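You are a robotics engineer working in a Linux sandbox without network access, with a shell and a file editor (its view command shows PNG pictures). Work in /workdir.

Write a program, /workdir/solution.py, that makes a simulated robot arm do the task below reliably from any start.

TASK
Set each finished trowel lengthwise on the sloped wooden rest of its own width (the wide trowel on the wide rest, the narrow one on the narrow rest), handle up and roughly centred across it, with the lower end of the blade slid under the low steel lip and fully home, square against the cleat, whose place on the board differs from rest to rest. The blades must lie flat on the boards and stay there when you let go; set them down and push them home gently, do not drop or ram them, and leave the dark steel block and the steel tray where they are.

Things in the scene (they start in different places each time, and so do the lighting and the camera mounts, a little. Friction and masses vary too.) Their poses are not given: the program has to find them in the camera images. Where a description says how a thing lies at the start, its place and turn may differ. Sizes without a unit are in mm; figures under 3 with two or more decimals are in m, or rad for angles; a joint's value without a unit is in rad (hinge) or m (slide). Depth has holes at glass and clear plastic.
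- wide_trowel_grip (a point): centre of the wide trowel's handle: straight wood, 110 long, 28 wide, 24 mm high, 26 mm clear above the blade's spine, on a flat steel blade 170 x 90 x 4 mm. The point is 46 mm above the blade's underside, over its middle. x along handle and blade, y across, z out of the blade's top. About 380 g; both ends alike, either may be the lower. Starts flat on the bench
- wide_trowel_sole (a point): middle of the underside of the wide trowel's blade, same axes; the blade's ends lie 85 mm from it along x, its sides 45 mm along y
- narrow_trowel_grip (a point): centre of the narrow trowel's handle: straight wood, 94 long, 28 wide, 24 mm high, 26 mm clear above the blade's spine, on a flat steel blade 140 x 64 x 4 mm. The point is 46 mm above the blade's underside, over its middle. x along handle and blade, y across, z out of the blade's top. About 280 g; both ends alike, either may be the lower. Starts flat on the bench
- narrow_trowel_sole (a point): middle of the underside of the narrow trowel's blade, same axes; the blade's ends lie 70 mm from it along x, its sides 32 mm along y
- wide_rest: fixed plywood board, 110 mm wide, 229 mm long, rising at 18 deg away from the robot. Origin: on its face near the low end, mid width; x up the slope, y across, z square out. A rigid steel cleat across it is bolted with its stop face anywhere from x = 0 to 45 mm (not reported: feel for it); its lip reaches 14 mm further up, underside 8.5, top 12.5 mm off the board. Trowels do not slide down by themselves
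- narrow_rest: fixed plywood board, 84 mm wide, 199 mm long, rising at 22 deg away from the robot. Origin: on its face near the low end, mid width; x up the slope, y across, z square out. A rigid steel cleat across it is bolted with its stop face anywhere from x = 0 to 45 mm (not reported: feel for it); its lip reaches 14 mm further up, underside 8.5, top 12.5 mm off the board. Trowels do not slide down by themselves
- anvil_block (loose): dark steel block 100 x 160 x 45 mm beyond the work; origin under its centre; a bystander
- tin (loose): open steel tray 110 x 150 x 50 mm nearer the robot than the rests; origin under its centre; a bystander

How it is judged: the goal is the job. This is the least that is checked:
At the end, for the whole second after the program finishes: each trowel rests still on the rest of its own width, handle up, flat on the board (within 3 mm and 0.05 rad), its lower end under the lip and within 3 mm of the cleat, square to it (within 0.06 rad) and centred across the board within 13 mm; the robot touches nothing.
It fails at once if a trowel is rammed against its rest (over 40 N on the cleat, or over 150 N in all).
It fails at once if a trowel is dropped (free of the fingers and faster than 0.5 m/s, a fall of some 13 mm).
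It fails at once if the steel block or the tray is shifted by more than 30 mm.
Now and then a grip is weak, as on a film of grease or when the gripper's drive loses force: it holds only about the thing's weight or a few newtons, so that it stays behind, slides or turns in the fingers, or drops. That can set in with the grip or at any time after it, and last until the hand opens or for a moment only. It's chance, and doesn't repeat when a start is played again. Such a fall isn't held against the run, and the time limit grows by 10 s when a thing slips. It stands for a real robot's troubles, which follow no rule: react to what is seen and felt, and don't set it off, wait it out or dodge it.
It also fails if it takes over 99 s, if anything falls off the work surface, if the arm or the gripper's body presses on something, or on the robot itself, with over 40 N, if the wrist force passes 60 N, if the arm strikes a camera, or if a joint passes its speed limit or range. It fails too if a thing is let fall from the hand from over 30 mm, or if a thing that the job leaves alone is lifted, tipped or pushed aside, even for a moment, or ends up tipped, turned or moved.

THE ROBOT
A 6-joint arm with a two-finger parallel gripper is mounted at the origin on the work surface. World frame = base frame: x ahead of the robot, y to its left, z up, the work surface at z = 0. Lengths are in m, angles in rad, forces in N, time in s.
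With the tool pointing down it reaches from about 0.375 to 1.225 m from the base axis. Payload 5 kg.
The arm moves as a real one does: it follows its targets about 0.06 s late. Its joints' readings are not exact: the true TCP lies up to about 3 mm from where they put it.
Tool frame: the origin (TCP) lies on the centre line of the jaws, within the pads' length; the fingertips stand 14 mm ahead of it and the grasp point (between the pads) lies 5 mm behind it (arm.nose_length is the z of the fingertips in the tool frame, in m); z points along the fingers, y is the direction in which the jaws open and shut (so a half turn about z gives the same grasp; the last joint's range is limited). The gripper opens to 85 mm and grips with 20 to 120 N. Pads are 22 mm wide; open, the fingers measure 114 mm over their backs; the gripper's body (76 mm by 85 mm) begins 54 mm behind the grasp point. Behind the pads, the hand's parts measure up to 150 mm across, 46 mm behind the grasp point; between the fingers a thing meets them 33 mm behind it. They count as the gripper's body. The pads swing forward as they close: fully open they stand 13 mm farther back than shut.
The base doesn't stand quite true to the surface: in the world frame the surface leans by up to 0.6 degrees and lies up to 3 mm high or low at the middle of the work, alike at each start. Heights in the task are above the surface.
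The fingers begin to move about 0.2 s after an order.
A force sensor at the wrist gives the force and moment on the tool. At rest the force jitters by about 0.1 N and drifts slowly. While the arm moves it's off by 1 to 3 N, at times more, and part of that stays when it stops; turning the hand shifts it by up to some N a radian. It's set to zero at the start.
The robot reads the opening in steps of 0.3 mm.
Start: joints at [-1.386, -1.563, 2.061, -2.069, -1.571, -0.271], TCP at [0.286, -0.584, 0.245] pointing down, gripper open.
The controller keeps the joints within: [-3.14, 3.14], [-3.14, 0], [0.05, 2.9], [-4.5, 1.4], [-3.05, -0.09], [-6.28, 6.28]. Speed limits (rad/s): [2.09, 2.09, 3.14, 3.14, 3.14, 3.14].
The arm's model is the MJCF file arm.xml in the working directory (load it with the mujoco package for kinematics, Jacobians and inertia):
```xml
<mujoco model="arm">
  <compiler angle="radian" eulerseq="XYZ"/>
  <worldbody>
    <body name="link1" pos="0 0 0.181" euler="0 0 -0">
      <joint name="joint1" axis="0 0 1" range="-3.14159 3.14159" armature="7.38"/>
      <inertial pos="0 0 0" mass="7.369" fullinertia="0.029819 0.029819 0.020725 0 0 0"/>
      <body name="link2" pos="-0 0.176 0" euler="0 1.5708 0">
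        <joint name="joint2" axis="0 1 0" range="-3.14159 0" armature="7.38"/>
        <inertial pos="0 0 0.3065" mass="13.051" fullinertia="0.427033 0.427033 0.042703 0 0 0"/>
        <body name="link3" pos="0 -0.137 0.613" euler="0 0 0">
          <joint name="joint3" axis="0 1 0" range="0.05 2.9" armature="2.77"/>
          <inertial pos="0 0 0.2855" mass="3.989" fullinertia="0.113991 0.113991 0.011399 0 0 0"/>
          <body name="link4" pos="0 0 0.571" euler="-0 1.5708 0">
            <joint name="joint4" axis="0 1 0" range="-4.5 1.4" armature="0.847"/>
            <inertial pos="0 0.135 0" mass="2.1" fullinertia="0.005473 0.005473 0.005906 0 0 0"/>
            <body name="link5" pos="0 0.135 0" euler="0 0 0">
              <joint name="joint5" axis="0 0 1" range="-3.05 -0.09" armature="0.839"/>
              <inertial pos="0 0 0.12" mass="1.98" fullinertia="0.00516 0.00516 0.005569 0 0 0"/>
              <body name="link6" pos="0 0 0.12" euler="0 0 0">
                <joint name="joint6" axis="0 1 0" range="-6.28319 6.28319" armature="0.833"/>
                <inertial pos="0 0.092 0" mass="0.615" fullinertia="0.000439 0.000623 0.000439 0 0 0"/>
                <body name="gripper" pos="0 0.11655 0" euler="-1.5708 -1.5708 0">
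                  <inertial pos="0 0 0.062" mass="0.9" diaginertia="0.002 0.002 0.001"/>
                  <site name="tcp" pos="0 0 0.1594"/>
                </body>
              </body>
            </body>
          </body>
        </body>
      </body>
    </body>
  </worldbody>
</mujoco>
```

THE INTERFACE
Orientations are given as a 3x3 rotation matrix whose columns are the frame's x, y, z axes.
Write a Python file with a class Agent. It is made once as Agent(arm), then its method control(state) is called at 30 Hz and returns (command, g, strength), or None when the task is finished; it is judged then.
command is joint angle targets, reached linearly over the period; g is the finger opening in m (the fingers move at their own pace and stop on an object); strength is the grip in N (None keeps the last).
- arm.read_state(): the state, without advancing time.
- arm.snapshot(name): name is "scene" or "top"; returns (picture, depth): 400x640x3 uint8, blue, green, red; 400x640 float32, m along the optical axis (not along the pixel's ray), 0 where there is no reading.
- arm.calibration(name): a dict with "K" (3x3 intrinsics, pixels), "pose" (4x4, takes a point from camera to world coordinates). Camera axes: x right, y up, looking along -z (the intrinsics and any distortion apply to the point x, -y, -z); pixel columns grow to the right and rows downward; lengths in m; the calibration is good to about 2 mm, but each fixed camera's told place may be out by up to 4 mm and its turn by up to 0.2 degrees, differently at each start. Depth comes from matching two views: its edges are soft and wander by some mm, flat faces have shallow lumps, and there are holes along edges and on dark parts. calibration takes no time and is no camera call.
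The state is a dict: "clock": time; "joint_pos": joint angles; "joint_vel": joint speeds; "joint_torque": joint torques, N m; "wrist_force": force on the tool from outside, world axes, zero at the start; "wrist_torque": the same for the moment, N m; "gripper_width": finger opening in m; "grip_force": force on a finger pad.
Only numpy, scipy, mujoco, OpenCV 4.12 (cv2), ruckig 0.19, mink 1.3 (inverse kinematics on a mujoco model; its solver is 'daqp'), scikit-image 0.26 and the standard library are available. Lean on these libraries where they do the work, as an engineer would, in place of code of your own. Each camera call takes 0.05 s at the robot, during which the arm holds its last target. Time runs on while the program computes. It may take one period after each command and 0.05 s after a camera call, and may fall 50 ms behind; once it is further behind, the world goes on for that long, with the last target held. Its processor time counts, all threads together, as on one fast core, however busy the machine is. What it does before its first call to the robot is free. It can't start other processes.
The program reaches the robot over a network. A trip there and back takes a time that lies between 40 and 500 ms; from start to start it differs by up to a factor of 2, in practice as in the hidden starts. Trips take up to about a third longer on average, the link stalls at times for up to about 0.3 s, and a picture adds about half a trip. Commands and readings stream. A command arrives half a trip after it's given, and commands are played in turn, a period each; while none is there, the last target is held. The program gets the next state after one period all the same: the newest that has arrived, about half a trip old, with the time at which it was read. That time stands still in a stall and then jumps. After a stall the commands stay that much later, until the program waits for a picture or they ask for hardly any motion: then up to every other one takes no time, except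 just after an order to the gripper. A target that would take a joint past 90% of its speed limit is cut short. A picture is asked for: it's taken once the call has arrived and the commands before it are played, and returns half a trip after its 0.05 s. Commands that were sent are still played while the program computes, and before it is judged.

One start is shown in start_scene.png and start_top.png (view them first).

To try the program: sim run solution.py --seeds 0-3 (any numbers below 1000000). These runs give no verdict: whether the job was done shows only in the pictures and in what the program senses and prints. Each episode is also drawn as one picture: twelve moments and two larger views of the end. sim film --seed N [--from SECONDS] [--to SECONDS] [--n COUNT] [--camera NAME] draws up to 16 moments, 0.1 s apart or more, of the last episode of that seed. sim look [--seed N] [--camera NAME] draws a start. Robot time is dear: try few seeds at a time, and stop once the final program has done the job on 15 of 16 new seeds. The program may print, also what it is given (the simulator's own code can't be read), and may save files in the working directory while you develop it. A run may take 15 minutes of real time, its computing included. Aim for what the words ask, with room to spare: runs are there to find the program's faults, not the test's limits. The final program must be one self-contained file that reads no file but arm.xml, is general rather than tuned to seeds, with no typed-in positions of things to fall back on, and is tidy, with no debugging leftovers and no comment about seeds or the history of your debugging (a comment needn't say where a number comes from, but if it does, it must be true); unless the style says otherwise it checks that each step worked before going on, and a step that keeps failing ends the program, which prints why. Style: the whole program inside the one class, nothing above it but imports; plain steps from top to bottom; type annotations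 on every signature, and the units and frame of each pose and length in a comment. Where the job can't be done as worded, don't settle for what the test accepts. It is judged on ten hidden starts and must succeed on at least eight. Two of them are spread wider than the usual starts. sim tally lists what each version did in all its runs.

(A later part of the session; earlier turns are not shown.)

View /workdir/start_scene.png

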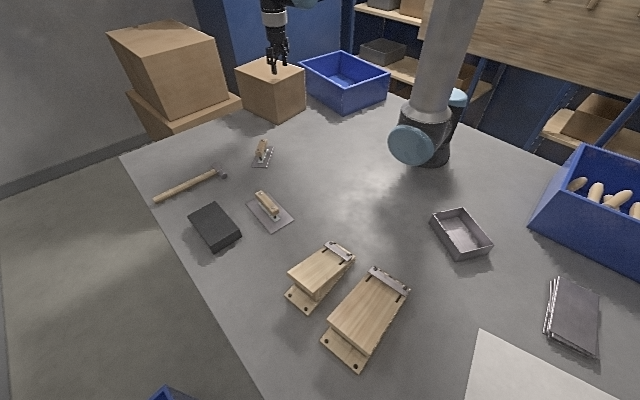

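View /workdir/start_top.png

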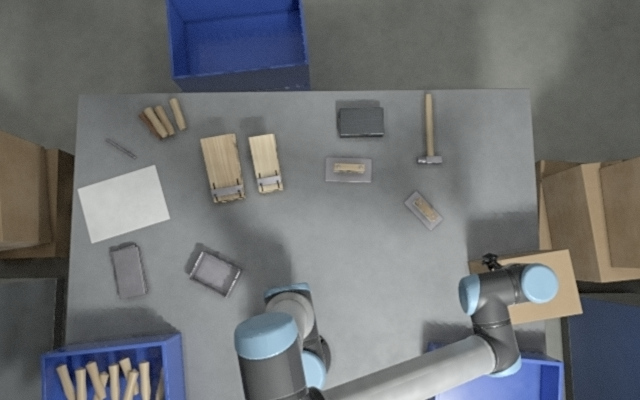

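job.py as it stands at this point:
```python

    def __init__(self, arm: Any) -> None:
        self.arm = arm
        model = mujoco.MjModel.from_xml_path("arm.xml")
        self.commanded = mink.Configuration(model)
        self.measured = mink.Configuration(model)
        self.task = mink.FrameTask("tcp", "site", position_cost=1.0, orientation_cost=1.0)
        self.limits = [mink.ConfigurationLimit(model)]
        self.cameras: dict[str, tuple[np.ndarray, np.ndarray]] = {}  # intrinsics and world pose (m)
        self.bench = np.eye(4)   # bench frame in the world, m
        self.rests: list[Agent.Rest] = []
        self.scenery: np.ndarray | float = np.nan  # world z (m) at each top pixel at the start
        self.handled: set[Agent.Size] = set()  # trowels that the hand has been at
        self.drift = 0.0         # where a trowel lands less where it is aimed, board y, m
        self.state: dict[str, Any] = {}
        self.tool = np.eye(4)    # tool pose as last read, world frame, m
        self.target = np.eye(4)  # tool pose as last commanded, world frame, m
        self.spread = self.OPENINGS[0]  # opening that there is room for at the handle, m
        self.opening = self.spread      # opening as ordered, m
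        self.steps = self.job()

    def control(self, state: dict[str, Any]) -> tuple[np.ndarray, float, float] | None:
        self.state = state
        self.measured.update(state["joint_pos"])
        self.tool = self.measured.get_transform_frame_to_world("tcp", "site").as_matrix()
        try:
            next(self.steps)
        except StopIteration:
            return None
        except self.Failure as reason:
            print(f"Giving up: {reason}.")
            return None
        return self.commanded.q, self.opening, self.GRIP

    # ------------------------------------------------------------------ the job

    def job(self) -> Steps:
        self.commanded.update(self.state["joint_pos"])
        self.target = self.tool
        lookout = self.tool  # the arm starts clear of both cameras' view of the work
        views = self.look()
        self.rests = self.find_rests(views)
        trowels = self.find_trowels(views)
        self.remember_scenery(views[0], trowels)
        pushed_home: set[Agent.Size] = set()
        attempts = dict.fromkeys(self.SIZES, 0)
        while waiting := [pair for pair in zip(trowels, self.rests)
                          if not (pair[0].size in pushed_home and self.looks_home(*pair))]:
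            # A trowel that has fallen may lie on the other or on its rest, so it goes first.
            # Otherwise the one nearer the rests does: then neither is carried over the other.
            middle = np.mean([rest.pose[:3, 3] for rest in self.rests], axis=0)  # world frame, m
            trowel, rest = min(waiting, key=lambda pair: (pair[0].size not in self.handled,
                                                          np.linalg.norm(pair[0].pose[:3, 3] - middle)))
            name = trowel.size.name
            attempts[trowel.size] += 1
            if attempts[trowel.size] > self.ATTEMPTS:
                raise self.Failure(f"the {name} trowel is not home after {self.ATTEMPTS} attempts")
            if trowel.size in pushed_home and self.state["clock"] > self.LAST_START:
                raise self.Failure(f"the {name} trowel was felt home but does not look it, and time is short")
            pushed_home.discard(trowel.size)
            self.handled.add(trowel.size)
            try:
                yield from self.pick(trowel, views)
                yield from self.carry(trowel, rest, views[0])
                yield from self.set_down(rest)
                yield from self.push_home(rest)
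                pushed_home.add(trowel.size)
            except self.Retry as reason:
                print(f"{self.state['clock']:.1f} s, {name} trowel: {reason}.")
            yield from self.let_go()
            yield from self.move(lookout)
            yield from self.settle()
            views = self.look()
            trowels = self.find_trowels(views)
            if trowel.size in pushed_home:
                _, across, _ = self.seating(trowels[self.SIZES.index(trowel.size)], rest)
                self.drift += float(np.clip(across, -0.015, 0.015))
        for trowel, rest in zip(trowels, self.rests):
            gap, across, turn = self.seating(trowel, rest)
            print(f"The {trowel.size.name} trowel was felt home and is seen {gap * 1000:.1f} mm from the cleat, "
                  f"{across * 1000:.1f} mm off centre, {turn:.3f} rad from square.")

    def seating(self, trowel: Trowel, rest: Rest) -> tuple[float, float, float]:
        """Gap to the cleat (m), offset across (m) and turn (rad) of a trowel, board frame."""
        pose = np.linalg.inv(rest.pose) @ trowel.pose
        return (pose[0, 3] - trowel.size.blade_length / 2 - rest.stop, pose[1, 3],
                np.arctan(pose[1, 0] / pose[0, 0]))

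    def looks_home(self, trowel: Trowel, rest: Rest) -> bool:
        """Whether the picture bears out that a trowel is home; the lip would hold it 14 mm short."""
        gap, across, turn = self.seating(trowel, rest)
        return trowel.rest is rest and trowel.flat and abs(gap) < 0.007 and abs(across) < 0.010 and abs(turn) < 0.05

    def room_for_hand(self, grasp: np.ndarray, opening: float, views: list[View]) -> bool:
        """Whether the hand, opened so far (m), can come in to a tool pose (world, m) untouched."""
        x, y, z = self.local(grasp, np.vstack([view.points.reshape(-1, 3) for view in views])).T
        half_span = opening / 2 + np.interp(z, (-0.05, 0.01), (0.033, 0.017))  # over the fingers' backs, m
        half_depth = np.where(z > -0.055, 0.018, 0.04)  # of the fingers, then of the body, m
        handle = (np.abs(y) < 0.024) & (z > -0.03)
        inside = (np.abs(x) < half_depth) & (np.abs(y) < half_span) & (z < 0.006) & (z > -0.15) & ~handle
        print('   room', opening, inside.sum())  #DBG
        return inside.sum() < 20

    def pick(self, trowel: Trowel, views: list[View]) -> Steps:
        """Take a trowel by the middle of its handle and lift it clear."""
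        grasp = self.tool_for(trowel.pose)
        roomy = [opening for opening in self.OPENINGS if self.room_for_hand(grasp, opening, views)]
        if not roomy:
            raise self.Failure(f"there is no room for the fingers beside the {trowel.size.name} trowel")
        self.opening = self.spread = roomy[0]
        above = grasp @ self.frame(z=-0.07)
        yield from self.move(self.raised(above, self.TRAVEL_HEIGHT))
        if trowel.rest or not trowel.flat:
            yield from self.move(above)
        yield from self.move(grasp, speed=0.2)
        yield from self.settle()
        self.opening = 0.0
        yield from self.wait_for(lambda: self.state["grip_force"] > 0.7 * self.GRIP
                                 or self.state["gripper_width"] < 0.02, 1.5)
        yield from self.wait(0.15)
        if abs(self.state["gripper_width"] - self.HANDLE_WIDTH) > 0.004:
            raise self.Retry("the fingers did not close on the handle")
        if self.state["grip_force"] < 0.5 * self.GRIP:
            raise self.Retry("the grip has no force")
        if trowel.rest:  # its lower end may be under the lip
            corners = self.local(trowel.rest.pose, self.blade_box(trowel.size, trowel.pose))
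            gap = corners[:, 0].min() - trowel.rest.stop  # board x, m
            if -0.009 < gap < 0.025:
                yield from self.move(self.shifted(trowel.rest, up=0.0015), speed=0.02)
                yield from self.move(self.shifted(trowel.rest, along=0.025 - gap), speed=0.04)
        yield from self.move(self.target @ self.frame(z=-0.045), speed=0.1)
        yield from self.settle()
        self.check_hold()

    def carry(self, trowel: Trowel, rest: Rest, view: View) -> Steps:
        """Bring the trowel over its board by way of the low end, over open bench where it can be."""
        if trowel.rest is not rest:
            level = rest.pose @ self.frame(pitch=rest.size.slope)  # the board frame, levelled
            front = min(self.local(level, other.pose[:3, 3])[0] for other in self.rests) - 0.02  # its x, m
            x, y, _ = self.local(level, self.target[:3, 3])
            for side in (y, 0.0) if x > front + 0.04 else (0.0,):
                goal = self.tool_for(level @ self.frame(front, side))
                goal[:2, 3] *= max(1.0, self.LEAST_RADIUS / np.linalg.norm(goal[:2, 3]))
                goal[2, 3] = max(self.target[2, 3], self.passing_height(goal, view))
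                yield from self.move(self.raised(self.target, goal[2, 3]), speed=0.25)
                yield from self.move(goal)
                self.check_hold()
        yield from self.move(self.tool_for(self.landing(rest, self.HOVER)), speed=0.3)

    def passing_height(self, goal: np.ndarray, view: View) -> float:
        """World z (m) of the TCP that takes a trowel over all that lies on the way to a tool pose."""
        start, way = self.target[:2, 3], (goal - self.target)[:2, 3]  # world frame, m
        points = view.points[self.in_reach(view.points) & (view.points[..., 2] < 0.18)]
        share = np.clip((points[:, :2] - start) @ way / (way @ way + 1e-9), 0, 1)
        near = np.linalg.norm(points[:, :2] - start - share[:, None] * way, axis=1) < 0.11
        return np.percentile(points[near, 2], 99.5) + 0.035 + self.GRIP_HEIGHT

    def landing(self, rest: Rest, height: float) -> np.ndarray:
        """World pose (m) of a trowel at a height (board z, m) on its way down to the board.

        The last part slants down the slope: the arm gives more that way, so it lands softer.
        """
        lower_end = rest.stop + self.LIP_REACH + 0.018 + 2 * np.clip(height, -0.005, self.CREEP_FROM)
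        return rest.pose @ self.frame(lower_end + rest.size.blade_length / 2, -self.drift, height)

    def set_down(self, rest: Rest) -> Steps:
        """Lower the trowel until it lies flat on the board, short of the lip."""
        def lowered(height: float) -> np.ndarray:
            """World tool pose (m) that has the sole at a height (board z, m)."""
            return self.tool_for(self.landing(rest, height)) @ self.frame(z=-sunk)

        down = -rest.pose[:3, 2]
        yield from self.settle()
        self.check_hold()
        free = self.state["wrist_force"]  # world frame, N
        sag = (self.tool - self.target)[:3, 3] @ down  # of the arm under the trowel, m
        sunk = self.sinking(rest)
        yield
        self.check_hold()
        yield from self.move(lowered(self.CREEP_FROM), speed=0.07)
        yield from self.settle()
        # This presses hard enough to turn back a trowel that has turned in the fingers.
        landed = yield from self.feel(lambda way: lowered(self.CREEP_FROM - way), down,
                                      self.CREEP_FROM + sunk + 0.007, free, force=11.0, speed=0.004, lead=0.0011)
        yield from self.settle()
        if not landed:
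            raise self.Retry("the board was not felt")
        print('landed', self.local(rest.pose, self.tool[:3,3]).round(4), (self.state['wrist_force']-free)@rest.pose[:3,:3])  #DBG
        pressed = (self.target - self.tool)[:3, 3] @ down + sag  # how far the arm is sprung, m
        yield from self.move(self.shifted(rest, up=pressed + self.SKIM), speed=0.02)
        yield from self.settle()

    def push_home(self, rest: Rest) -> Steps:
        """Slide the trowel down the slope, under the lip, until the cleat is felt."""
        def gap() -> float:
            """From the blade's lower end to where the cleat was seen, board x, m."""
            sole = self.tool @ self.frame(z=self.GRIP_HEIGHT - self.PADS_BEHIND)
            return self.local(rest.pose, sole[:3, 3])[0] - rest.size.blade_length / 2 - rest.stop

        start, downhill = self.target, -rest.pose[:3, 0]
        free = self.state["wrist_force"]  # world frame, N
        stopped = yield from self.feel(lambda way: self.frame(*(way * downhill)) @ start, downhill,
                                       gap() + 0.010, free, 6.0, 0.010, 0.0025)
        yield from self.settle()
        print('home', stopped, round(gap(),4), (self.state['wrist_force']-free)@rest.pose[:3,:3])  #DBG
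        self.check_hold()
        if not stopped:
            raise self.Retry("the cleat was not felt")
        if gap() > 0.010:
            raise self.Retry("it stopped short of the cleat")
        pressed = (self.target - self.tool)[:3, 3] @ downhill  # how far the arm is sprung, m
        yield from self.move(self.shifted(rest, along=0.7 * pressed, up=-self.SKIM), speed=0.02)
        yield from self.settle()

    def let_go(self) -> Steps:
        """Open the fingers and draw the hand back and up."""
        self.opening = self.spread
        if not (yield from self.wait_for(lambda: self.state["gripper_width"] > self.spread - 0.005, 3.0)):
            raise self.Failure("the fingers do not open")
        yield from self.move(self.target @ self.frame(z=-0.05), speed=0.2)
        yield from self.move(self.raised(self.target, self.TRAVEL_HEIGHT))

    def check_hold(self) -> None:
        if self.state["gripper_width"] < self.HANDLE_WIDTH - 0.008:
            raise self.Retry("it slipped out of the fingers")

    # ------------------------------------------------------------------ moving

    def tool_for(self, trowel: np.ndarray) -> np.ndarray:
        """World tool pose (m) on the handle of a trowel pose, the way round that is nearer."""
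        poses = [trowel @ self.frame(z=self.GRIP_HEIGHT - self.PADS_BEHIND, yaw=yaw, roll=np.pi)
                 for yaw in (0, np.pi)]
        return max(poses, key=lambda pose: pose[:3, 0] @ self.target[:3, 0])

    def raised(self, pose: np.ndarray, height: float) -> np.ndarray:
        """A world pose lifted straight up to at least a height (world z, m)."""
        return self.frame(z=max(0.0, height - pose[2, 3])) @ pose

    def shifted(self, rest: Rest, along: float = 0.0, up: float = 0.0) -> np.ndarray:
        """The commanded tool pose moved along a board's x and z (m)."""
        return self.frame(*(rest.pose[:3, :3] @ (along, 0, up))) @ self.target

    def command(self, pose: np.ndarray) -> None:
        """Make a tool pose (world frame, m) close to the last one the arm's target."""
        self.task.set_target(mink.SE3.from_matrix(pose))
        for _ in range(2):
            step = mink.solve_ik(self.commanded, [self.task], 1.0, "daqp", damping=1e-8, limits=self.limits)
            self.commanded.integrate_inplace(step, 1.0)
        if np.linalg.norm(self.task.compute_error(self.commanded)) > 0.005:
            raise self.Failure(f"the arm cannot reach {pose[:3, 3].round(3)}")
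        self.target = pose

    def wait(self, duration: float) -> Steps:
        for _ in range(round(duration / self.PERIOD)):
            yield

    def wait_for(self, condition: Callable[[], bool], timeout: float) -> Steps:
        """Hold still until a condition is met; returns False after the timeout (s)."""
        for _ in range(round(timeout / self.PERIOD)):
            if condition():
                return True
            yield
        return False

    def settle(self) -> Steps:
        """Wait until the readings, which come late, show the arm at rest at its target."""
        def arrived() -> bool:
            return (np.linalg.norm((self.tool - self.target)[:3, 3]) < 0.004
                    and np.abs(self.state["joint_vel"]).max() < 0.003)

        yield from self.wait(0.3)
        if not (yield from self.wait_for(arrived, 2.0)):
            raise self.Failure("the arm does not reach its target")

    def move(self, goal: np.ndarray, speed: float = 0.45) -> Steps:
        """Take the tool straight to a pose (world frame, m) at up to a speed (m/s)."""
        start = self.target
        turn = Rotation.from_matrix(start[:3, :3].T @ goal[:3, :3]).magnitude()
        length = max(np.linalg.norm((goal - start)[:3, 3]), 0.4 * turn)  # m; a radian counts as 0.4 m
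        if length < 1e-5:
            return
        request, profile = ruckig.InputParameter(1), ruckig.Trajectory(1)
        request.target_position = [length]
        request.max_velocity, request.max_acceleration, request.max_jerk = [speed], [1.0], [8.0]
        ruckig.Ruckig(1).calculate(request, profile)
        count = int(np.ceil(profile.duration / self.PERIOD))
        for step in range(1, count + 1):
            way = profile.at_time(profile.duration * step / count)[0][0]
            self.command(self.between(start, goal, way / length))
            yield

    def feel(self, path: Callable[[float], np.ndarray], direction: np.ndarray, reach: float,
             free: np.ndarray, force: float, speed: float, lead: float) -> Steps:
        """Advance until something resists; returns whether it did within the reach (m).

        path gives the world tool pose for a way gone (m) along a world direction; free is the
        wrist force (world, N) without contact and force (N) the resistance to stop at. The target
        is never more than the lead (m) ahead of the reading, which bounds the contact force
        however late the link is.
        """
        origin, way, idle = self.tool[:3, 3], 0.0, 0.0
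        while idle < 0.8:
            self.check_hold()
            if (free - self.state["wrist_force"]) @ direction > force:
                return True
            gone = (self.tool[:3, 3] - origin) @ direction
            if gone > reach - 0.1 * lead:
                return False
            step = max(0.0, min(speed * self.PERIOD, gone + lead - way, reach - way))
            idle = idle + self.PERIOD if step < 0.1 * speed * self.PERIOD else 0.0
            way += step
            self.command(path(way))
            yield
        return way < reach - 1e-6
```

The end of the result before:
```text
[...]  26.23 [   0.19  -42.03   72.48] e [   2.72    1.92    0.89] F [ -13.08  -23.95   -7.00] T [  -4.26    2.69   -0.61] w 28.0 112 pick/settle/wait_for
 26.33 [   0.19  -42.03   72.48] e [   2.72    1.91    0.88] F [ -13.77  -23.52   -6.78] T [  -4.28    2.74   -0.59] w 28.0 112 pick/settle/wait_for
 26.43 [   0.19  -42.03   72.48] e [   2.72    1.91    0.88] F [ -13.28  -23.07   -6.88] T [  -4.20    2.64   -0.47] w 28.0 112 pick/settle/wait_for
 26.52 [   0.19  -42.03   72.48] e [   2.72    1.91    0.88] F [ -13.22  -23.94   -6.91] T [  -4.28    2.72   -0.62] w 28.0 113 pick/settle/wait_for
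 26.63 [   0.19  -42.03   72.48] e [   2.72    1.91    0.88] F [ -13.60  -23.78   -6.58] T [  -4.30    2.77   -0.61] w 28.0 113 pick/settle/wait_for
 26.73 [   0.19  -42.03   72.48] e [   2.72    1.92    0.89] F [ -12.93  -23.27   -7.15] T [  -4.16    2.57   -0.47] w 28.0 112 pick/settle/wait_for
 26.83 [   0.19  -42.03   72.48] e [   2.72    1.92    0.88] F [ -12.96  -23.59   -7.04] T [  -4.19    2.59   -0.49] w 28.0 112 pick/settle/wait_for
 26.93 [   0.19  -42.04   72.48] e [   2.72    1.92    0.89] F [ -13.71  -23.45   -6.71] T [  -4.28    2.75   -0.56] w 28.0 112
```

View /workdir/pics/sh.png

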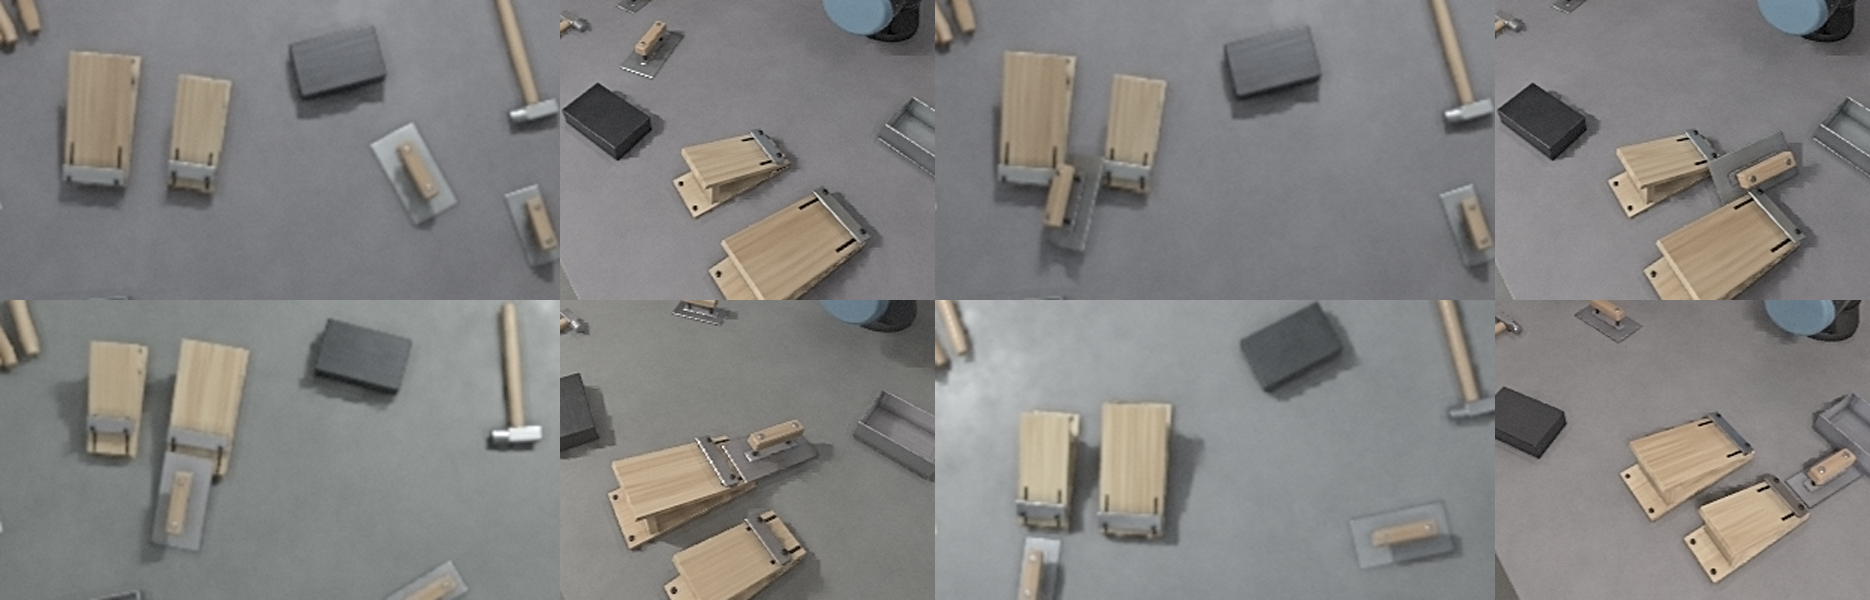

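```bash
cd /workdir; python3 - <<'E'
s=open('job.py').read()
a=s.index("    def job(");b=s.index("    def seating(")
s=s[:a]+'''    def job(self) -> Steps:
        """Deal with one trowel at a time until both have been felt home and are seen there."""
        self.commanded.update(self.state["joint_pos"])
        self.target = start = self.tool
        views, trowels = yield from self.survey(start)
        self.remember_scenery(views[0], trowels)
        pushed_home: set[Agent.Size] = set()
        attempts = dict.fromkeys(self.SIZES, 0)
        while waiting := [t for t in trowels if not (t.size in pushed_home and self.looks_home(t))]:
            trowel = min(waiting, key=self.turn_order)
            size, rest = trowel.size, self.rest_for(trowel)
            if attempts[size] == self.ATTEMPTS:
                raise self.Failure(f"the {size.name} trowel is not home after {self.ATTEMPTS} attempts")
            if size in pushed_home and self.state["clock"] > self.LAST_START:
                raise self.Failure(f"the {size.name} trowel was felt home but does not look it; time is short")
            attempts[size] += 1
            pushed_home.discard(size)
            self.handled.add(size)
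            try:
                yield from self.grasp(trowel, views)
                yield from self.lift(trowel)
                yield from self.carry(trowel, rest, views[0])
                yield from self.set_down(rest)
                yield from self.push_home(rest)
                pushed_home.add(size)
            except self.Retry as reason:
                print(f"{self.state['clock']:.1f} s, {size.name} trowel: {reason}.")
            yield from self.let_go()
            views, trowels = yield from self.survey(start)
            trowel = trowels[self.SIZES.index(size)]
            if size in pushed_home and trowel.rest is rest:
                self.drift += self.seating(trowel)[1]
        for trowel in trowels:
            gap, across, turn = self.seating(trowel)
            print(f"The {trowel.size.name} trowel was felt home and is seen {gap * 1000:.1f} mm from the cleat, "
                  f"{across * 1000:.1f} mm off centre, {turn:.3f} rad from square.")

    def survey(self, start: np.ndarray) -> Steps:
        """Go back to the start pose (world, m), out of the cameras' way; returns views and trowels.

        If the things are not found from there, it looks once more with the arm further aside.
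        """
        for lookout in (start, self.frame(z=0.08, yaw=-0.3) @ start):
            yield from self.move(lookout)
            yield from self.settle()
            views = self.look()
            try:
                self.rests = self.rests or self.find_rests(views)
                return views, self.find_trowels(views)
            except self.Failure as reason:
                failure = reason
        raise failure

    def turn_order(self, trowel: Trowel) -> tuple[bool, float]:
        """Sort key: a fallen trowel first, as it may lie on the other; then the nearer to the rests."""
        middle = np.mean([rest.pose[:3, 3] for rest in self.rests], axis=0)  # world frame, m
        return trowel.size not in self.handled, float(np.linalg.norm(trowel.pose[:3, 3] - middle))

    def rest_for(self, trowel: Trowel) -> Rest:
        return self.rests[self.SIZES.index(trowel.size)]

'''+s[b:]
s=s.replace('''    def seating(self, trowel: Trowel, rest: Rest) -> tuple[float, float, float]:
        """Gap to the cleat (m), offset across (m) and turn (rad) of a trowel, board frame."""
''','''    def seating(self, trowel: Trowel) -> tuple[float, float, float]:
        """Gap to the cleat (m), offset across (m) and turn (rad) of a trowel in its board's frame."""
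        rest = self.rest_for(trowel)
''')
s=s.replace("def looks_home(self, trowel: Trowel, rest: Rest)","def looks_home(self, trowel: Trowel)").replace("gap, across, turn = self.seating(trowel, rest)","gap, across, turn = self.seating(trowel)")
s=s.replace("        return trowel.rest is rest and trowel.flat and abs(gap) < 0.007 and abs(across) < 0.010 and abs(turn) < 0.05","        return (trowel.rest is self.rest_for(trowel) and trowel.flat\n                and abs(gap) < 0.008 and abs(across) < 0.010 and abs(turn) < 0.05)")
s=s.replace("def pick(self, trowel: Trowel, views: list[View])","def grasp(self, trowel: Trowel, views: list[View])").replace('"""Take a trowel by the middle of its handle and lift it clear."""','"""Close the fingers on the middle of a trowel\'s handle."""')
s=s.replace('''        grasp = self.tool_for(trowel.pose)
''','''        grasp = self.tool_for(trowel.pose)  # world frame, m
''').replace("        above = grasp @ self.frame(z=-0.07)\n","        above = grasp @ self.frame(z=-0.07)  # world frame, m\n")
s=s.replace('< 0.02, 1.5)','< 0.02, 2.5)')
s=s.replace('''        if trowel.rest:  # its lower end may be under the lip
''','''
    def lift(self, trowel: Trowel) -> Steps:
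        """Raise the grasped trowel straight up, clear of what it lay on."""
        if trowel.rest and trowel.flat:  # its lower end may be under the lip
''')
s=s.replace('''        yield from self.move(self.target @ self.frame(z=-0.045), speed=0.1)
''','''        start = self.target  # world frame, m
        if trowel.flat:
            yield from self.move(self.frame(z=0.045) @ start, speed=0.1)
        else:  # it may be wedged
            caught = yield from self.feel(lambda way: self.frame(z=way) @ start, np.array([0.0, 0.0, 1.0]), 0.06,
                                          self.state["wrist_force"], force=20.0, speed=0.02, lead=0.005)
            if caught:
                yield from self.move(start, speed=0.03)
                raise self.Retry("it is caught on something")
''')
s=s.replace("for other in self.rests) - 0.02 ","for other in self.rests) - 0.04 ")
s=s.replace('''up=pressed + self.SKIM), speed=0.02)
        yield from self.settle()
''','''up=pressed + self.SKIM), speed=0.02)
        yield from self.settle()
        if not (yield from self.wait_for(lambda: (free - self.state["wrist_force"]) @ down < 6.0, 1.0)):
            raise self.Retry("it still presses on the board")
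''')
s=s.replace("yield from self.wait(0.3)","yield from self.wait(0.35)")
s=s.replace("        sunk = self.sinking(rest)\n        yield\n","        sunk = self.sinking(rest)  # tool z, m\n        yield  # for a reading newer than the picture\n")
s=s.replace("        start, downhill = self.target, -rest.pose[:3, 0]\n","        start, downhill = self.target, -rest.pose[:3, 0]  # world frame, m\n")
s=s.replace("gap() + 0.010, free, 6.0, 0.010, 0.0025)","gap() + 0.010, free, force=6.0, speed=0.010, lead=0.0025)").replace("if gap() > 0.010:","if gap() > 0.009:")
s=s.replace('''        yield from self.move(self.shifted(rest, along=0.7''','''        # Ease the push and let the sole down on the board.
        yield from self.move(self.shifted(rest, along=0.7''')
s=s.replace("        down = -rest.pose[:3, 2]\n","        down = -rest.pose[:3, 2]  # world frame\n")
s=s.replace('''    def check_hold(self) -> None:
''','''    def check_hold(self) -> None:
        """Start afresh if the fingers have closed on nothing."""
''').replace('''    def wait(self, duration: float) -> Steps:
''','''    def wait(self, duration: float) -> Steps:
        """Hold still for a time (s)."""
''').replace('''float, float] | None:
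        self.state''','''float, float] | None:
        """Run the job on by one period: joint targets (rad), opening (m) and grip (N)."""
        self.state''')
s=s.replace("        start = self.target\n        turn","        start = self.target  # world frame, m\n        turn").replace("origin, way, idle = self.tool[:3, 3], 0.0, 0.0","origin, way, idle = self.tool[:3, 3], 0.0, 0.0  # world frame, m; m; s")
s=s.replace("        while idle < 0.8:\n","        while idle < 0.8:  # an arm that gets no further has met something too\n")
s=s.replace("            x, y, _ = self.local(level, self.target[:3, 3])\n","            x, y, _ = self.local(level, self.target[:3, 3])  # the TCP in it, m\n").replace("self.frame(front, side))\n","self.frame(front, side))  # world frame, m\n")
s=s.replace("np.clip(height, -0.005, self.CREEP_FROM)\n","np.clip(height, -0.005, self.CREEP_FROM)  # board x, m\n")
s=s.replace("self.GRIP_HEIGHT - self.PADS_BEHIND)\n            return","self.GRIP_HEIGHT - self.PADS_BEHIND)  # world frame, m\n            return")
open('job.py','w').write(s)
E
cat head.py job.py see.py dbg.py > dev.py; cat head.py job.py see.py | grep -v '#DBG' > solution.py; cat solution.py; awk 'length>118' solution.py
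```

```text
import itertools
from collections.abc import Callable, Generator
from dataclasses import dataclass
from typing import Any

import cv2
import mink
import mujoco
import numpy as np
import ruckig
from scipy.optimize import least_squares
from scipy.spatial.transform import Rotation
from scipy.special import expit


class Agent:
    """Puts two trowels on their rests: look, pick, set down, slide home, look again.

    Lengths are in m, angles in rad, forces in N, times in s. A pose is a 4x4 matrix in the
    world frame unless its comment names another frame. The frames are:
      bench   z = 0 on the work surface, otherwise as the world;
      board   origin on the board's face at the middle of its low edge, x up the slope, z out;
      trowel  origin under the middle of the blade, x along it, z towards the handle;
      tool    origin at the TCP, z along the fingers, y across the jaws.
    """

    class Failure(Exception):
        """The job cannot go on."""

    class Retry(Exception):
        """This attempt went wrong: let go, look again and start it afresh."""

    @dataclass(frozen=True)
    class Size:
        """A trowel and the rest that belongs to it (m; slope in rad)."""
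        name: str
        blade_length: float
        blade_width: float
        handle_length: float
        board_length: float
        board_width: float
        slope: float

    @dataclass
    class View:
        """One camera's picture, levelled on the bench."""
        K: np.ndarray       # intrinsics, pixels
        pose: np.ndarray    # camera pose in the world, m
        points: np.ndarray  # 400x640x3, world frame, m; NaN without a reading
        wood: np.ndarray    # 400x640, how much warmer than the bench the colour is

    @dataclass(eq=False)
    class Rest:
        size: "Agent.Size"
        pose: np.ndarray  # board frame in the world, m
        stop: float       # x of the cleat's stop face as seen, board frame, m

    @dataclass
    class Trowel:
        size: "Agent.Size"
        pose: np.ndarray            # trowel frame in the world, m
        rest: "Agent.Rest | None"   # the rest that it lies on, if any
        flat: bool                  # whether it lies flat on that rest or on the bench

    SIZES = (Size("wide", 0.170, 0.090, 0.110, 0.229, 0.110, np.radians(18)),
             Size("narrow", 0.140, 0.064, 0.094, 0.199, 0.084, np.radians(22)))
    CAMERAS = ("top", "scene")
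    GRIP_HEIGHT = 0.046     # handle's centre above the sole, m
    HANDLE_WIDTH = 0.028    # m
    HANDLE_HEIGHT = 0.024   # m
    LIP_REACH = 0.014       # up the slope from the stop face, m
    LIP_TOP = 0.0125        # above the board, m
    BOARD_FOOT = 0.025      # board's low edge above the bench, m (measured in pictures)
    PLYWOOD = 0.012         # thickness of board and base plate, m (measured in pictures)
    WOOD = 0.03             # least value of View.wood on wood
    PERIOD = 1 / 30         # s
    OPENINGS = (0.062, 0.044)  # of the fingers around a handle: as a rule, and in a tight place, m
    LEAST_RADIUS = 0.42     # of the TCP from the base axis while carrying, m
    PADS_BEHIND = 0.005     # from the TCP back to the point between the pads, m
    TRAVEL_HEIGHT = 0.20    # of the empty hand's TCP, world z, m: clears a trowel on a rest
    SKIM = 0.0006           # of the sole above the board while it slides, m
    HOVER = 0.045           # of the sole above the board before it is lowered, m
    CREEP_FROM = 0.006      # of the sole above the board; from here on it feels its way, m
    MOST_SINKING = 0.028    # a handle that slips further than this leaves the fingers, m
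    GRIP = 20.0             # N; light, so that the board can turn a trowel in the fingers
    ATTEMPTS = 4            # for each trowel
    LAST_START = 70.0       # s; later than this there is no time to redo a trowel
    Steps = Generator[None, None, Any]  # yields once for each control period

    def __init__(self, arm: Any) -> None:
        self.arm = arm
        model = mujoco.MjModel.from_xml_path("arm.xml")
        self.commanded = mink.Configuration(model)
        self.measured = mink.Configuration(model)
        self.task = mink.FrameTask("tcp", "site", position_cost=1.0, orientation_cost=1.0)
        self.limits = [mink.ConfigurationLimit(model)]
        self.cameras: dict[str, tuple[np.ndarray, np.ndarray]] = {}  # intrinsics and world pose (m)
        self.bench = np.eye(4)   # bench frame in the world, m
        self.rests: list[Agent.Rest] = []
        self.scenery: np.ndarray | float = np.nan  # world z (m) at each top pixel at the start
        self.handled: set[Agent.Size] = set()  # trowels that the hand has been at
        self.drift = 0.0         # where a trowel lands less where it is aimed, board y, m
        self.state: dict[str, Any] = {}
        self.tool = np.eye(4)    # tool pose as last read, world frame, m
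        self.target = np.eye(4)  # tool pose as last commanded, world frame, m
        self.spread = self.OPENINGS[0]  # opening that there is room for at the handle, m
        self.opening = self.spread      # opening as ordered, m
        self.steps = self.job()

    def control(self, state: dict[str, Any]) -> tuple[np.ndarray, float, float] | None:
        """Run the job on by one period: joint targets (rad), opening (m) and grip (N)."""
        self.state = state
        self.measured.update(state["joint_pos"])
        self.tool = self.measured.get_transform_frame_to_world("tcp", "site").as_matrix()
        try:
            next(self.steps)
        except StopIteration:
            return None
        except self.Failure as reason:
            print(f"Giving up: {reason}.")
            return None
        return self.commanded.q, self.opening, self.GRIP

    # ------------------------------------------------------------------ the job

    def job(self) -> Steps:
        """Deal with one trowel at a time until both have been felt home and are seen there."""
        self.commanded.update(self.state["joint_pos"])
        self.target = start = self.tool
        views, trowels = yield from self.survey(start)
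        self.remember_scenery(views[0], trowels)
        pushed_home: set[Agent.Size] = set()
        attempts = dict.fromkeys(self.SIZES, 0)
        while waiting := [t for t in trowels if not (t.size in pushed_home and self.looks_home(t))]:
            trowel = min(waiting, key=self.turn_order)
            size, rest = trowel.size, self.rest_for(trowel)
            if attempts[size] == self.ATTEMPTS:
                raise self.Failure(f"the {size.name} trowel is not home after {self.ATTEMPTS} attempts")
            if size in pushed_home and self.state["clock"] > self.LAST_START:
                raise self.Failure(f"the {size.name} trowel was felt home but does not look it; time is short")
            attempts[size] += 1
            pushed_home.discard(size)
            self.handled.add(size)
            try:
                yield from self.grasp(trowel, views)
                yield from self.lift(trowel)
                yield from self.carry(trowel, rest, views[0])
                yield from self.set_down(rest)
                yield from self.push_home(rest)
                pushed_home.add(size)
            except self.Retry as reason:
                print(f"{self.state['clock']:.1f} s, {size.name} trowel: {reason}.")
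            yield from self.let_go()
            views, trowels = yield from self.survey(start)
            trowel = trowels[self.SIZES.index(size)]
            if size in pushed_home and trowel.rest is rest:
                self.drift += self.seating(trowel)[1]
        for trowel in trowels:
            gap, across, turn = self.seating(trowel)
            print(f"The {trowel.size.name} trowel was felt home and is seen {gap * 1000:.1f} mm from the cleat, "
                  f"{across * 1000:.1f} mm off centre, {turn:.3f} rad from square.")

    def survey(self, start: np.ndarray) -> Steps:
        """Go back to the start pose (world, m), out of the cameras' way; returns views and trowels.

        If the things are not found from there, it looks once more with the arm further aside.
        """
        for lookout in (start, self.frame(z=0.08, yaw=-0.3) @ start):
            yield from self.move(lookout)
            yield from self.settle()
            views = self.look()
            try:
                self.rests = self.rests or self.find_rests(views)
                return views, self.find_trowels(views)
            except self.Failure as reason:
                failure = reason
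        raise failure

    def turn_order(self, trowel: Trowel) -> tuple[bool, float]:
        """Sort key: a fallen trowel first, as it may lie on the other; then the nearer to the rests."""
        middle = np.mean([rest.pose[:3, 3] for rest in self.rests], axis=0)  # world frame, m
        return trowel.size not in self.handled, float(np.linalg.norm(trowel.pose[:3, 3] - middle))

    def rest_for(self, trowel: Trowel) -> Rest:
        return self.rests[self.SIZES.index(trowel.size)]

    def seating(self, trowel: Trowel) -> tuple[float, float, float]:
        """Gap to the cleat (m), offset across (m) and turn (rad) of a trowel in its board's frame."""
        rest = self.rest_for(trowel)
        pose = np.linalg.inv(rest.pose) @ trowel.pose
        return (pose[0, 3] - trowel.size.blade_length / 2 - rest.stop, pose[1, 3],
                np.arctan(pose[1, 0] / pose[0, 0]))

    def looks_home(self, trowel: Trowel) -> bool:
        """Whether the picture bears out that a trowel is home; the lip would hold it 14 mm short."""
        gap, across, turn = self.seating(trowel)
        return (trowel.rest is self.rest_for(trowel) and trowel.flat
                and abs(gap) < 0.008 and abs(across) < 0.010 and abs(turn) < 0.05)

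    def room_for_hand(self, grasp: np.ndarray, opening: float, views: list[View]) -> bool:
        """Whether the hand, opened so far (m), can come in to a tool pose (world, m) untouched."""
        x, y, z = self.local(grasp, np.vstack([view.points.reshape(-1, 3) for view in views])).T
        half_span = opening / 2 + np.interp(z, (-0.05, 0.01), (0.033, 0.017))  # over the fingers' backs, m
        half_depth = np.where(z > -0.055, 0.018, 0.04)  # of the fingers, then of the body, m
        handle = (np.abs(y) < 0.024) & (z > -0.03)
        inside = (np.abs(x) < half_depth) & (np.abs(y) < half_span) & (z < 0.006) & (z > -0.15) & ~handle
        return inside.sum() < 20

    def grasp(self, trowel: Trowel, views: list[View]) -> Steps:
        """Close the fingers on the middle of a trowel's handle."""
        grasp = self.tool_for(trowel.pose)  # world frame, m
        roomy = [opening for opening in self.OPENINGS if self.room_for_hand(grasp, opening, views)]
        if not roomy:
            raise self.Failure(f"there is no room for the fingers beside the {trowel.size.name} trowel")
        self.opening = self.spread = roomy[0]
        above = grasp @ self.frame(z=-0.07)  # world frame, m
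        yield from self.move(self.raised(above, self.TRAVEL_HEIGHT))
        if trowel.rest or not trowel.flat:
            yield from self.move(above)
        yield from self.move(grasp, speed=0.2)
        yield from self.settle()
        self.opening = 0.0
        yield from self.wait_for(lambda: self.state["grip_force"] > 0.7 * self.GRIP
                                 or self.state["gripper_width"] < 0.02, 2.5)
        yield from self.wait(0.15)
        if abs(self.state["gripper_width"] - self.HANDLE_WIDTH) > 0.004:
            raise self.Retry("the fingers did not close on the handle")
        if self.state["grip_force"] < 0.5 * self.GRIP:
            raise self.Retry("the grip has no force")

    def lift(self, trowel: Trowel) -> Steps:
        """Raise the grasped trowel straight up, clear of what it lay on."""
        if trowel.rest and trowel.flat:  # its lower end may be under the lip
            corners = self.local(trowel.rest.pose, self.blade_box(trowel.size, trowel.pose))
            gap = corners[:, 0].min() - trowel.rest.stop  # board x, m
            if -0.009 < gap < 0.025:
                yield from self.move(self.shifted(trowel.rest, up=0.0015), speed=0.02)
                yield from self.move(self.shifted(trowel.rest, along=0.025 - gap), speed=0.04)
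        start = self.target  # world frame, m
        if trowel.flat:
            yield from self.move(self.frame(z=0.045) @ start, speed=0.1)
        else:  # it may be wedged
            caught = yield from self.feel(lambda way: self.frame(z=way) @ start, np.array([0.0, 0.0, 1.0]), 0.06,
                                          self.state["wrist_force"], force=20.0, speed=0.02, lead=0.005)
            if caught:
                yield from self.move(start, speed=0.03)
                raise self.Retry("it is caught on something")
        yield from self.settle()
        self.check_hold()

    def carry(self, trowel: Trowel, rest: Rest, view: View) -> Steps:
        """Bring the trowel over its board by way of the low end, over open bench where it can be."""
        if trowel.rest is not rest:
            level = rest.pose @ self.frame(pitch=rest.size.slope)  # the board frame, levelled
            front = min(self.local(level, other.pose[:3, 3])[0] for other in self.rests) - 0.04  # its x, m
            x, y, _ = self.local(level, self.target[:3, 3])  # the TCP in it, m
            for side in (y, 0.0) if x > front + 0.04 else (0.0,):
                goal = self.tool_for(level @ self.frame(front, side))  # world frame, m
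                goal[:2, 3] *= max(1.0, self.LEAST_RADIUS / np.linalg.norm(goal[:2, 3]))
                goal[2, 3] = max(self.target[2, 3], self.passing_height(goal, view))
                yield from self.move(self.raised(self.target, goal[2, 3]), speed=0.25)
                yield from self.move(goal)
                self.check_hold()
        yield from self.move(self.tool_for(self.landing(rest, self.HOVER)), speed=0.3)

    def passing_height(self, goal: np.ndarray, view: View) -> float:
        """World z (m) of the TCP that takes a trowel over all that lies on the way to a tool pose."""
        start, way = self.target[:2, 3], (goal - self.target)[:2, 3]  # world frame, m
        points = view.points[self.in_reach(view.points) & (view.points[..., 2] < 0.18)]
        share = np.clip((points[:, :2] - start) @ way / (way @ way + 1e-9), 0, 1)
        near = np.linalg.norm(points[:, :2] - start - share[:, None] * way, axis=1) < 0.11
        return np.percentile(points[near, 2], 99.5) + 0.035 + self.GRIP_HEIGHT

    def landing(self, rest: Rest, height: float) -> np.ndarray:
        """World pose (m) of a trowel at a height (board z, m) on its way down to the board.

        The last part slants down the slope: the arm gives more that way, so it lands softer.
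        """
        lower_end = rest.stop + self.LIP_REACH + 0.018 + 2 * np.clip(height, -0.005, self.CREEP_FROM)  # board x, m
        return rest.pose @ self.frame(lower_end + rest.size.blade_length / 2, -self.drift, height)
< truncated lines 281-526 >
...ot) for name, shot in zip(self.CAMERAS, shots)]

    @staticmethod
    def blobs(view: View, mask: np.ndarray, least: int) -> list[np.ndarray]:
        """World points (m) of each connected patch of a mask that has enough pixels."""
        count, labels, stats, _ = cv2.connectedComponentsWithStats(mask.astype(np.uint8))
        return [view.points[labels == i] for i in range(1, count) if stats[i, cv2.CC_STAT_AREA] >= least]

    def cover(self, view: View, boxes: list[np.ndarray], pixels: np.ndarray) -> np.ndarray:
        """How far boxes (world corners, m) cover each pixel, 0 to 1, blurred as colour is."""
        outside = np.full(len(pixels), np.inf)  # distance from the outline, pixels
        for corners in boxes:
            image = self.project(view, corners)
            hull = image[cv2.convexHull(image.astype(np.float32), returnPoints=False)[:, 0]]
            normals = (np.roll(hull, -1, axis=0) - hull)[:, ::-1] * (1, -1)
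            normals /= np.linalg.norm(normals, axis=1, keepdims=True)
            edges = normals @ pixels.T - (normals * hull).sum(1, keepdims=True)
            outside = np.minimum(outside, edges.max(0))
        return expit(-outside / 0.9)

    def match(self, views: list[View], paint: Callable[[View, np.ndarray, np.ndarray], np.ndarray],
              guess: np.ndarray, corners: np.ndarray) -> tuple[np.ndarray, float]:
        """Fit paint(view, values, pixels) to the wood seen around some corners (world, m).

        Returns the values and the root mean square misfit, as a share of the wood's colour.
        """
        windows = []
        for view in views:
            window = np.zeros(view.wood.shape, np.uint8)
            cv2.fillConvexPoly(window, cv2.convexHull(self.project(view, corners).astype(np.int32)), 1)
            rows, columns = np.nonzero(cv2.dilate(window, np.ones((11, 11))))
            if len(rows) >= 100:
                windows.append((view, np.c_[columns, rows].astype(float), view.wood[rows, columns]))
        if not windows:
            return guess, np.inf

        def misfit(step: np.ndarray) -> np.ndarray:
            errors = []
            for view, pixels, wood in windows:
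                painted = paint(view, guess + 0.005 * step, pixels)
                gain, level = np.linalg.lstsq(np.c_[painted, np.ones(len(wood))], wood, rcond=None)[0]
                errors.append(painted - (wood - level) / max(gain, self.WOOD))
            return np.concatenate(errors)

        fit = least_squares(misfit, np.zeros(len(guess)), loss="soft_l1", f_scale=0.3, x_scale="jac",
                            ftol=1e-3, max_nfev=20)
        return guess + 0.005 * fit.x, float(np.sqrt(np.mean(fit.fun ** 2)))

    # ------------------------------------------------------------------ finding the rests

    def board_pose(self, size: Size, x: float, y: float, yaw: float) -> np.ndarray:
        """Board frame in the world from its place (m) and turn (rad) in the bench frame."""
        return self.bench @ self.frame(x, y, self.BOARD_FOOT, yaw, -size.slope)

    def rest_boxes(self, size: Size, pose: np.ndarray) -> list[np.ndarray]:
        """World corners (m) of a rest's board, base plate and prop."""
        level = pose @ self.frame(pitch=size.slope)
        run, rise = size.board_length * np.cos(size.slope), size.board_length * np.sin(size.slope)
        floor = -self.BOARD_FOOT
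        return [self.box(pose, (0, size.board_length), size.board_width, (-self.PLYWOOD, 0)),
                self.box(level, (-0.004, run + 0.024), size.board_width, (floor, floor + self.PLYWOOD)),
                self.box(level, (run - 0.035, run - 0.020), size.board_width - 0.016, (floor, rise - 0.02))]

    def paint_rest(self, view: View, size: Size, pose: np.ndarray, stop: float,
                   pixels: np.ndarray) -> np.ndarray:
        """How much wood a rest shows at each pixel; stop is in the board frame, m."""
        lip_edge = stop + self.LIP_REACH - 0.003  # the board's colour bleeds this far over the lip
        cleat = self.box(pose, (stop - 0.015, lip_edge), size.board_width + 0.004, (0, self.LIP_TOP))
        return self.cover(view, self.rest_boxes(size, pose), pixels) * (1 - self.cover(view, [cleat], pixels))

    def fit_rest(self, view: View, size: Size, guess: np.ndarray) -> tuple[np.ndarray, float]:
        """Fit a rest's x, y, yaw (bench frame; m, rad) and stop (board frame, m)."""
        def paint(view: Agent.View, values: np.ndarray, pixels: np.ndarray) -> np.ndarray:
            return self.paint_rest(view, size, self.board_pose(size, *values[:3]), values[3], pixels)

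        return self.match([view], paint, guess, np.vstack(self.rest_boxes(size, self.board_pose(size, *guess[:3]))))

    def guess_rest(self, view: View, size: Size, crest: np.ndarray) -> np.ndarray:
        """Rough values for fit_rest from points on the board's high part (bench frame, m)."""
        centre = np.median(crest[:, :2], axis=0)
        gradient = np.linalg.lstsq(np.c_[crest[:, :2], np.ones(len(crest))], crest[:, 2], rcond=None)[0]
        yaw = np.arctan2(gradient[1], gradient[0])
        uphill = np.array([np.cos(yaw), np.sin(yaw)])
        run = size.board_length * np.cos(size.slope) - np.percentile((crest[:, :2] - centre) @ uphill, 98)
        return np.r_[centre - run * uphill, yaw, 0.035]

    def find_rests(self, views: list[View]) -> list[Rest]:
        """The wide and the narrow rest."""
        top = views[0]
        height = self.local(self.bench, top.points)[..., 2]
        high_wood = self.in_reach(top.points) & (top.wood > self.WOOD) & (height > 0.06) & (height < 0.125)
        high_wood = cv2.morphologyEx(high_wood.astype(np.uint8), cv2.MORPH_OPEN, np.ones((3, 3)))
        crests = [self.local(self.bench, blob) for blob in self.blobs(top, high_wood, 250)]
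        if len(crests) < 2:
            raise self.Failure("the two rests are not to be seen")
        fits = {}
        for (i, crest), size in itertools.product(enumerate(crests), self.SIZES):
            rough, _ = self.fit_rest(top, size, self.guess_rest(top, size, crest))
            fits[i, size] = self.fit_rest(top, size, rough)
        order = min(itertools.permutations(range(len(crests)), 2),
                    key=lambda pair: sum(fits[key][1] for key in zip(pair, self.SIZES)))
        above = [fits[key] for key in zip(order, self.SIZES)]
        if max(misfit for _, misfit in above) > 0.22:
            raise self.Failure("nothing looks like a wide and a narrow rest")
        aside = [self.fit_rest(views[1], size, values) for size, (values, _) in zip(self.SIZES, above)]
        # Each camera's told place is a little out: move both to where they agree on the rests.
        gap = np.average([b[0][:2] - a[0][:2] for a, b in zip(above, aside)], axis=0,
                         weights=[1 / (misfit ** 2 + 1e-3) + 1e-6 for _, misfit in aside])
        shift = np.r_[np.clip(gap, -0.02, 0.02) / 2, 0]  # world frame, m
        for view, sign in zip(views, (1, -1)):
            view.pose[:3, 3] += sign * shift
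            view.points += sign * shift
        return [self.Rest(size, self.board_pose(size, x + shift[0], y + shift[1], yaw), stop)
                for size, ((x, y, yaw, stop), _) in zip(self.SIZES, above)]

    # ------------------------------------------------------------------ finding the trowels

    def over(self, rest: Rest, points: np.ndarray, margin: float) -> np.ndarray:
        """Which world points (m) lie straight above or below a board widened by a margin (m)."""
        level = self.local(rest.pose @ self.frame(pitch=rest.size.slope), points)
        run = rest.size.board_length * np.cos(rest.size.slope)
        return ((np.abs(level[..., 0] - run / 2) < run / 2 + margin)
                & (np.abs(level[..., 1]) < rest.size.board_width / 2 + margin))

    def clearance(self, points: np.ndarray) -> np.ndarray:
        """Height (m) of world points (m) above the board or bench beneath them."""
        height = self.local(self.bench, points)[..., 2]
        for rest in self.rests:
            height = np.where(self.over(rest, points, 0.012), self.local(rest.pose, points)[..., 2], height)
        return height

    def handle_box(self, size: Size, pose: np.ndarray) -> np.ndarray:
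        """World corners (m) of a trowel's handle."""
        half = size.handle_length / 2 - 0.003  # its ends show a little short in the blurred colour
        return self.box(pose, (-half, half), self.HANDLE_WIDTH,
                        (self.GRIP_HEIGHT - self.HANDLE_HEIGHT / 2, self.GRIP_HEIGHT + self.HANDLE_HEIGHT / 2))

    def blade_box(self, size: Size, pose: np.ndarray) -> np.ndarray:
        """World corners (m) of a trowel's blade."""
        return self.box(pose, (-size.blade_length / 2, size.blade_length / 2), size.blade_width, (0, 0.004))

    def slide_trowel(self, views: list[View], size: Size, pose: np.ndarray) -> tuple[np.ndarray, float]:
        """A trowel's world pose (m), bettered within its blade's plane by colour, and the misfit."""
        def paint(view: Agent.View, values: np.ndarray, pixels: np.ndarray) -> np.ndarray:
            moved = pose @ self.frame(values[0], values[1], yaw=values[2])
            behind = sum(self.paint_rest(view, r.size, r.pose, r.stop, pixels) for r in self.rests)
            behind *= 1 - self.cover(view, [self.blade_box(size, moved)], pixels)
            return np.maximum(behind, self.cover(view, [self.handle_box(size, moved)], pixels))

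        window = np.vstack([self.blade_box(self.SIZES[0], pose), self.handle_box(size, pose)])
        (x, y, yaw), misfit = self.match(views, paint, np.zeros(3), window)
        return pose @ self.frame(x, y, yaw=yaw), misfit

    def tilt_trowel(self, points: np.ndarray, size: Size, pose: np.ndarray) -> np.ndarray:
        """A trowel's world pose (m), raised and tilted to fit world points (m) on its top faces."""
        for band in (0.03, 0.02, 0.012, 0.008):
            x, y, z = self.local(pose, points).T
            on_handle = (np.abs(x) < size.handle_length / 2 - 0.01) & (np.abs(y) < 0.008) & (z > 0.03)
            on_blade = ((np.abs(x) < size.blade_length / 2 - 0.005) & (np.abs(y) < size.blade_width / 2 - 0.004)
                        & ((np.abs(y) > 0.02) | (np.abs(x) > size.handle_length / 2 + 0.005)))
            error = z - np.where(on_handle, self.GRIP_HEIGHT + self.HANDLE_HEIGHT / 2, 0.004)
            used = (on_handle | on_blade) & (np.abs(error) < band)
            if used.sum() < 40:
                break
            along, across, rise = np.linalg.lstsq(np.c_[x, y, np.ones(len(x))][used], error[used], rcond=None)[0]
            pose = (pose @ self.frame(z=self.GRIP_HEIGHT + rise, pitch=-np.arctan(along), roll=np.arctan(across))
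                    @ self.frame(z=-self.GRIP_HEIGHT))
        return pose

    def fit_trowel(self, views: list[View], size: Size, handle: np.ndarray) -> tuple[Trowel, float]:
        """The trowel that some points of a handle (world, m) belong to, and its misfit."""
        centre = np.median(handle, axis=0)
        rest = next((r for r in self.rests if self.over(r, centre, 0.01)), None)
        floor = rest.pose if rest else self.bench
        spots = self.local(floor, handle)
        axis = np.linalg.svd(spots[:, :2] - spots[:, :2].mean(0), full_matrices=False)[2][0]
        guess = floor @ self.frame(*spots[:, :2].mean(0), yaw=np.arctan2(axis[1], axis[0]))
        flat, misfit = self.slide_trowel(views if rest else views[:1], size, guess)
        if size not in self.handled:
            return self.Trowel(size, flat, rest, True), misfit
        # After a fall it may lean on something.
        points = np.vstack([view.points[np.linalg.norm(view.points - centre, axis=2) < 0.13] for view in views])
        x, _, z = self.local(flat, handle).T
        slope, top = np.polyfit(x, z, 1)
        pose = flat @ self.frame(z=top, pitch=-np.arctan(slope)) @ self.frame(z=-self.GRIP_HEIGHT - 0.006)
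        pose = self.tilt_trowel(points, size, pose)
        off = self.local(flat, self.blade_box(size, pose))[:, 2] - 0.002
        if np.abs(off).max() < 0.013:
            return self.Trowel(size, flat, rest, True), misfit
        for _ in range(2):
            pose, misfit = self.slide_trowel(views, size, pose)
            pose = self.tilt_trowel(points, size, pose)
        return self.Trowel(size, pose, rest, False), misfit

    def sinking(self, rest: Rest) -> float:
        """How far (m) the trowel held over a rest has slipped towards the fingertips."""
        points = self.view("scene", *self.arm.snapshot("scene")).points
        gripped = self.tool @ self.frame(z=self.GRIP_HEIGHT - self.PADS_BEHIND, roll=np.pi)  # trowel, world, m
        spots = self.local(gripped, points)
        points = points[(np.linalg.norm(spots, axis=2) < 0.11) & (np.abs(spots[..., 0]) > 0.02)
                        & (self.local(rest.pose, points)[..., 2] > 0.006)]
        pose = self.tilt_trowel(points, rest.size, gripped)
        on_blade = np.abs(self.local(pose, points)[:, 2] - 0.004) < 0.004
        grip = self.local(gripped, (pose @ self.frame(z=self.GRIP_HEIGHT))[:3, 3])
        if on_blade.sum() < 80:  # the blade is not seen: take the worst
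            return self.MOST_SINKING
        return float(np.clip(self.GRIP_HEIGHT - grip[2], 0.0, self.MOST_SINKING))

    def remember_scenery(self, top: View, trowels: list[Trowel]) -> None:
        """Note the heights of all but the trowels, so that other wood is not later taken for one."""
        self.scenery = top.points[..., 2].copy()
        for trowel in trowels:
            self.scenery[np.linalg.norm(self.local(trowel.pose, top.points), axis=2) < 0.11] = np.nan

    def find_trowels(self, views: list[View]) -> list[Trowel]:
        """The wide and the narrow trowel."""
        top = views[0]
        height = self.clearance(top.points)
        raised_wood = self.in_reach(top.points) & (top.wood > self.WOOD) & (height > 0.028) & (height < 0.12)
        unchanged = np.abs(top.points[..., 2] - self.scenery) < 0.015
        handles = [blob for blob in self.blobs(top, raised_wood & ~unchanged, 60)
                   if len(blob) < 450 and np.percentile(self.clearance(blob), 80) > 0.042]
        if len(handles) < 2:
            raise self.Failure("there are not two trowels to be seen with their handles up")
        fits = {(i, size): self.fit_trowel(views, size, handle)
                for (i, handle), size in itertools.product(enumerate(handles), self.SIZES)}
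        order = min(itertools.permutations(range(len(handles)), 2),
                    key=lambda pair: sum(fits[key][1] for key in zip(pair, self.SIZES)))
        for i, size in zip(order, self.SIZES):
            trowel, misfit = fits[i, size]
            if misfit > 0.25 or trowel.pose[2, 2] < 0.7:
                raise self.Failure(f"the {size.name} trowel is not to be seen with its handle up")
        return [fits[key][0] for key in zip(order, self.SIZES)]
```

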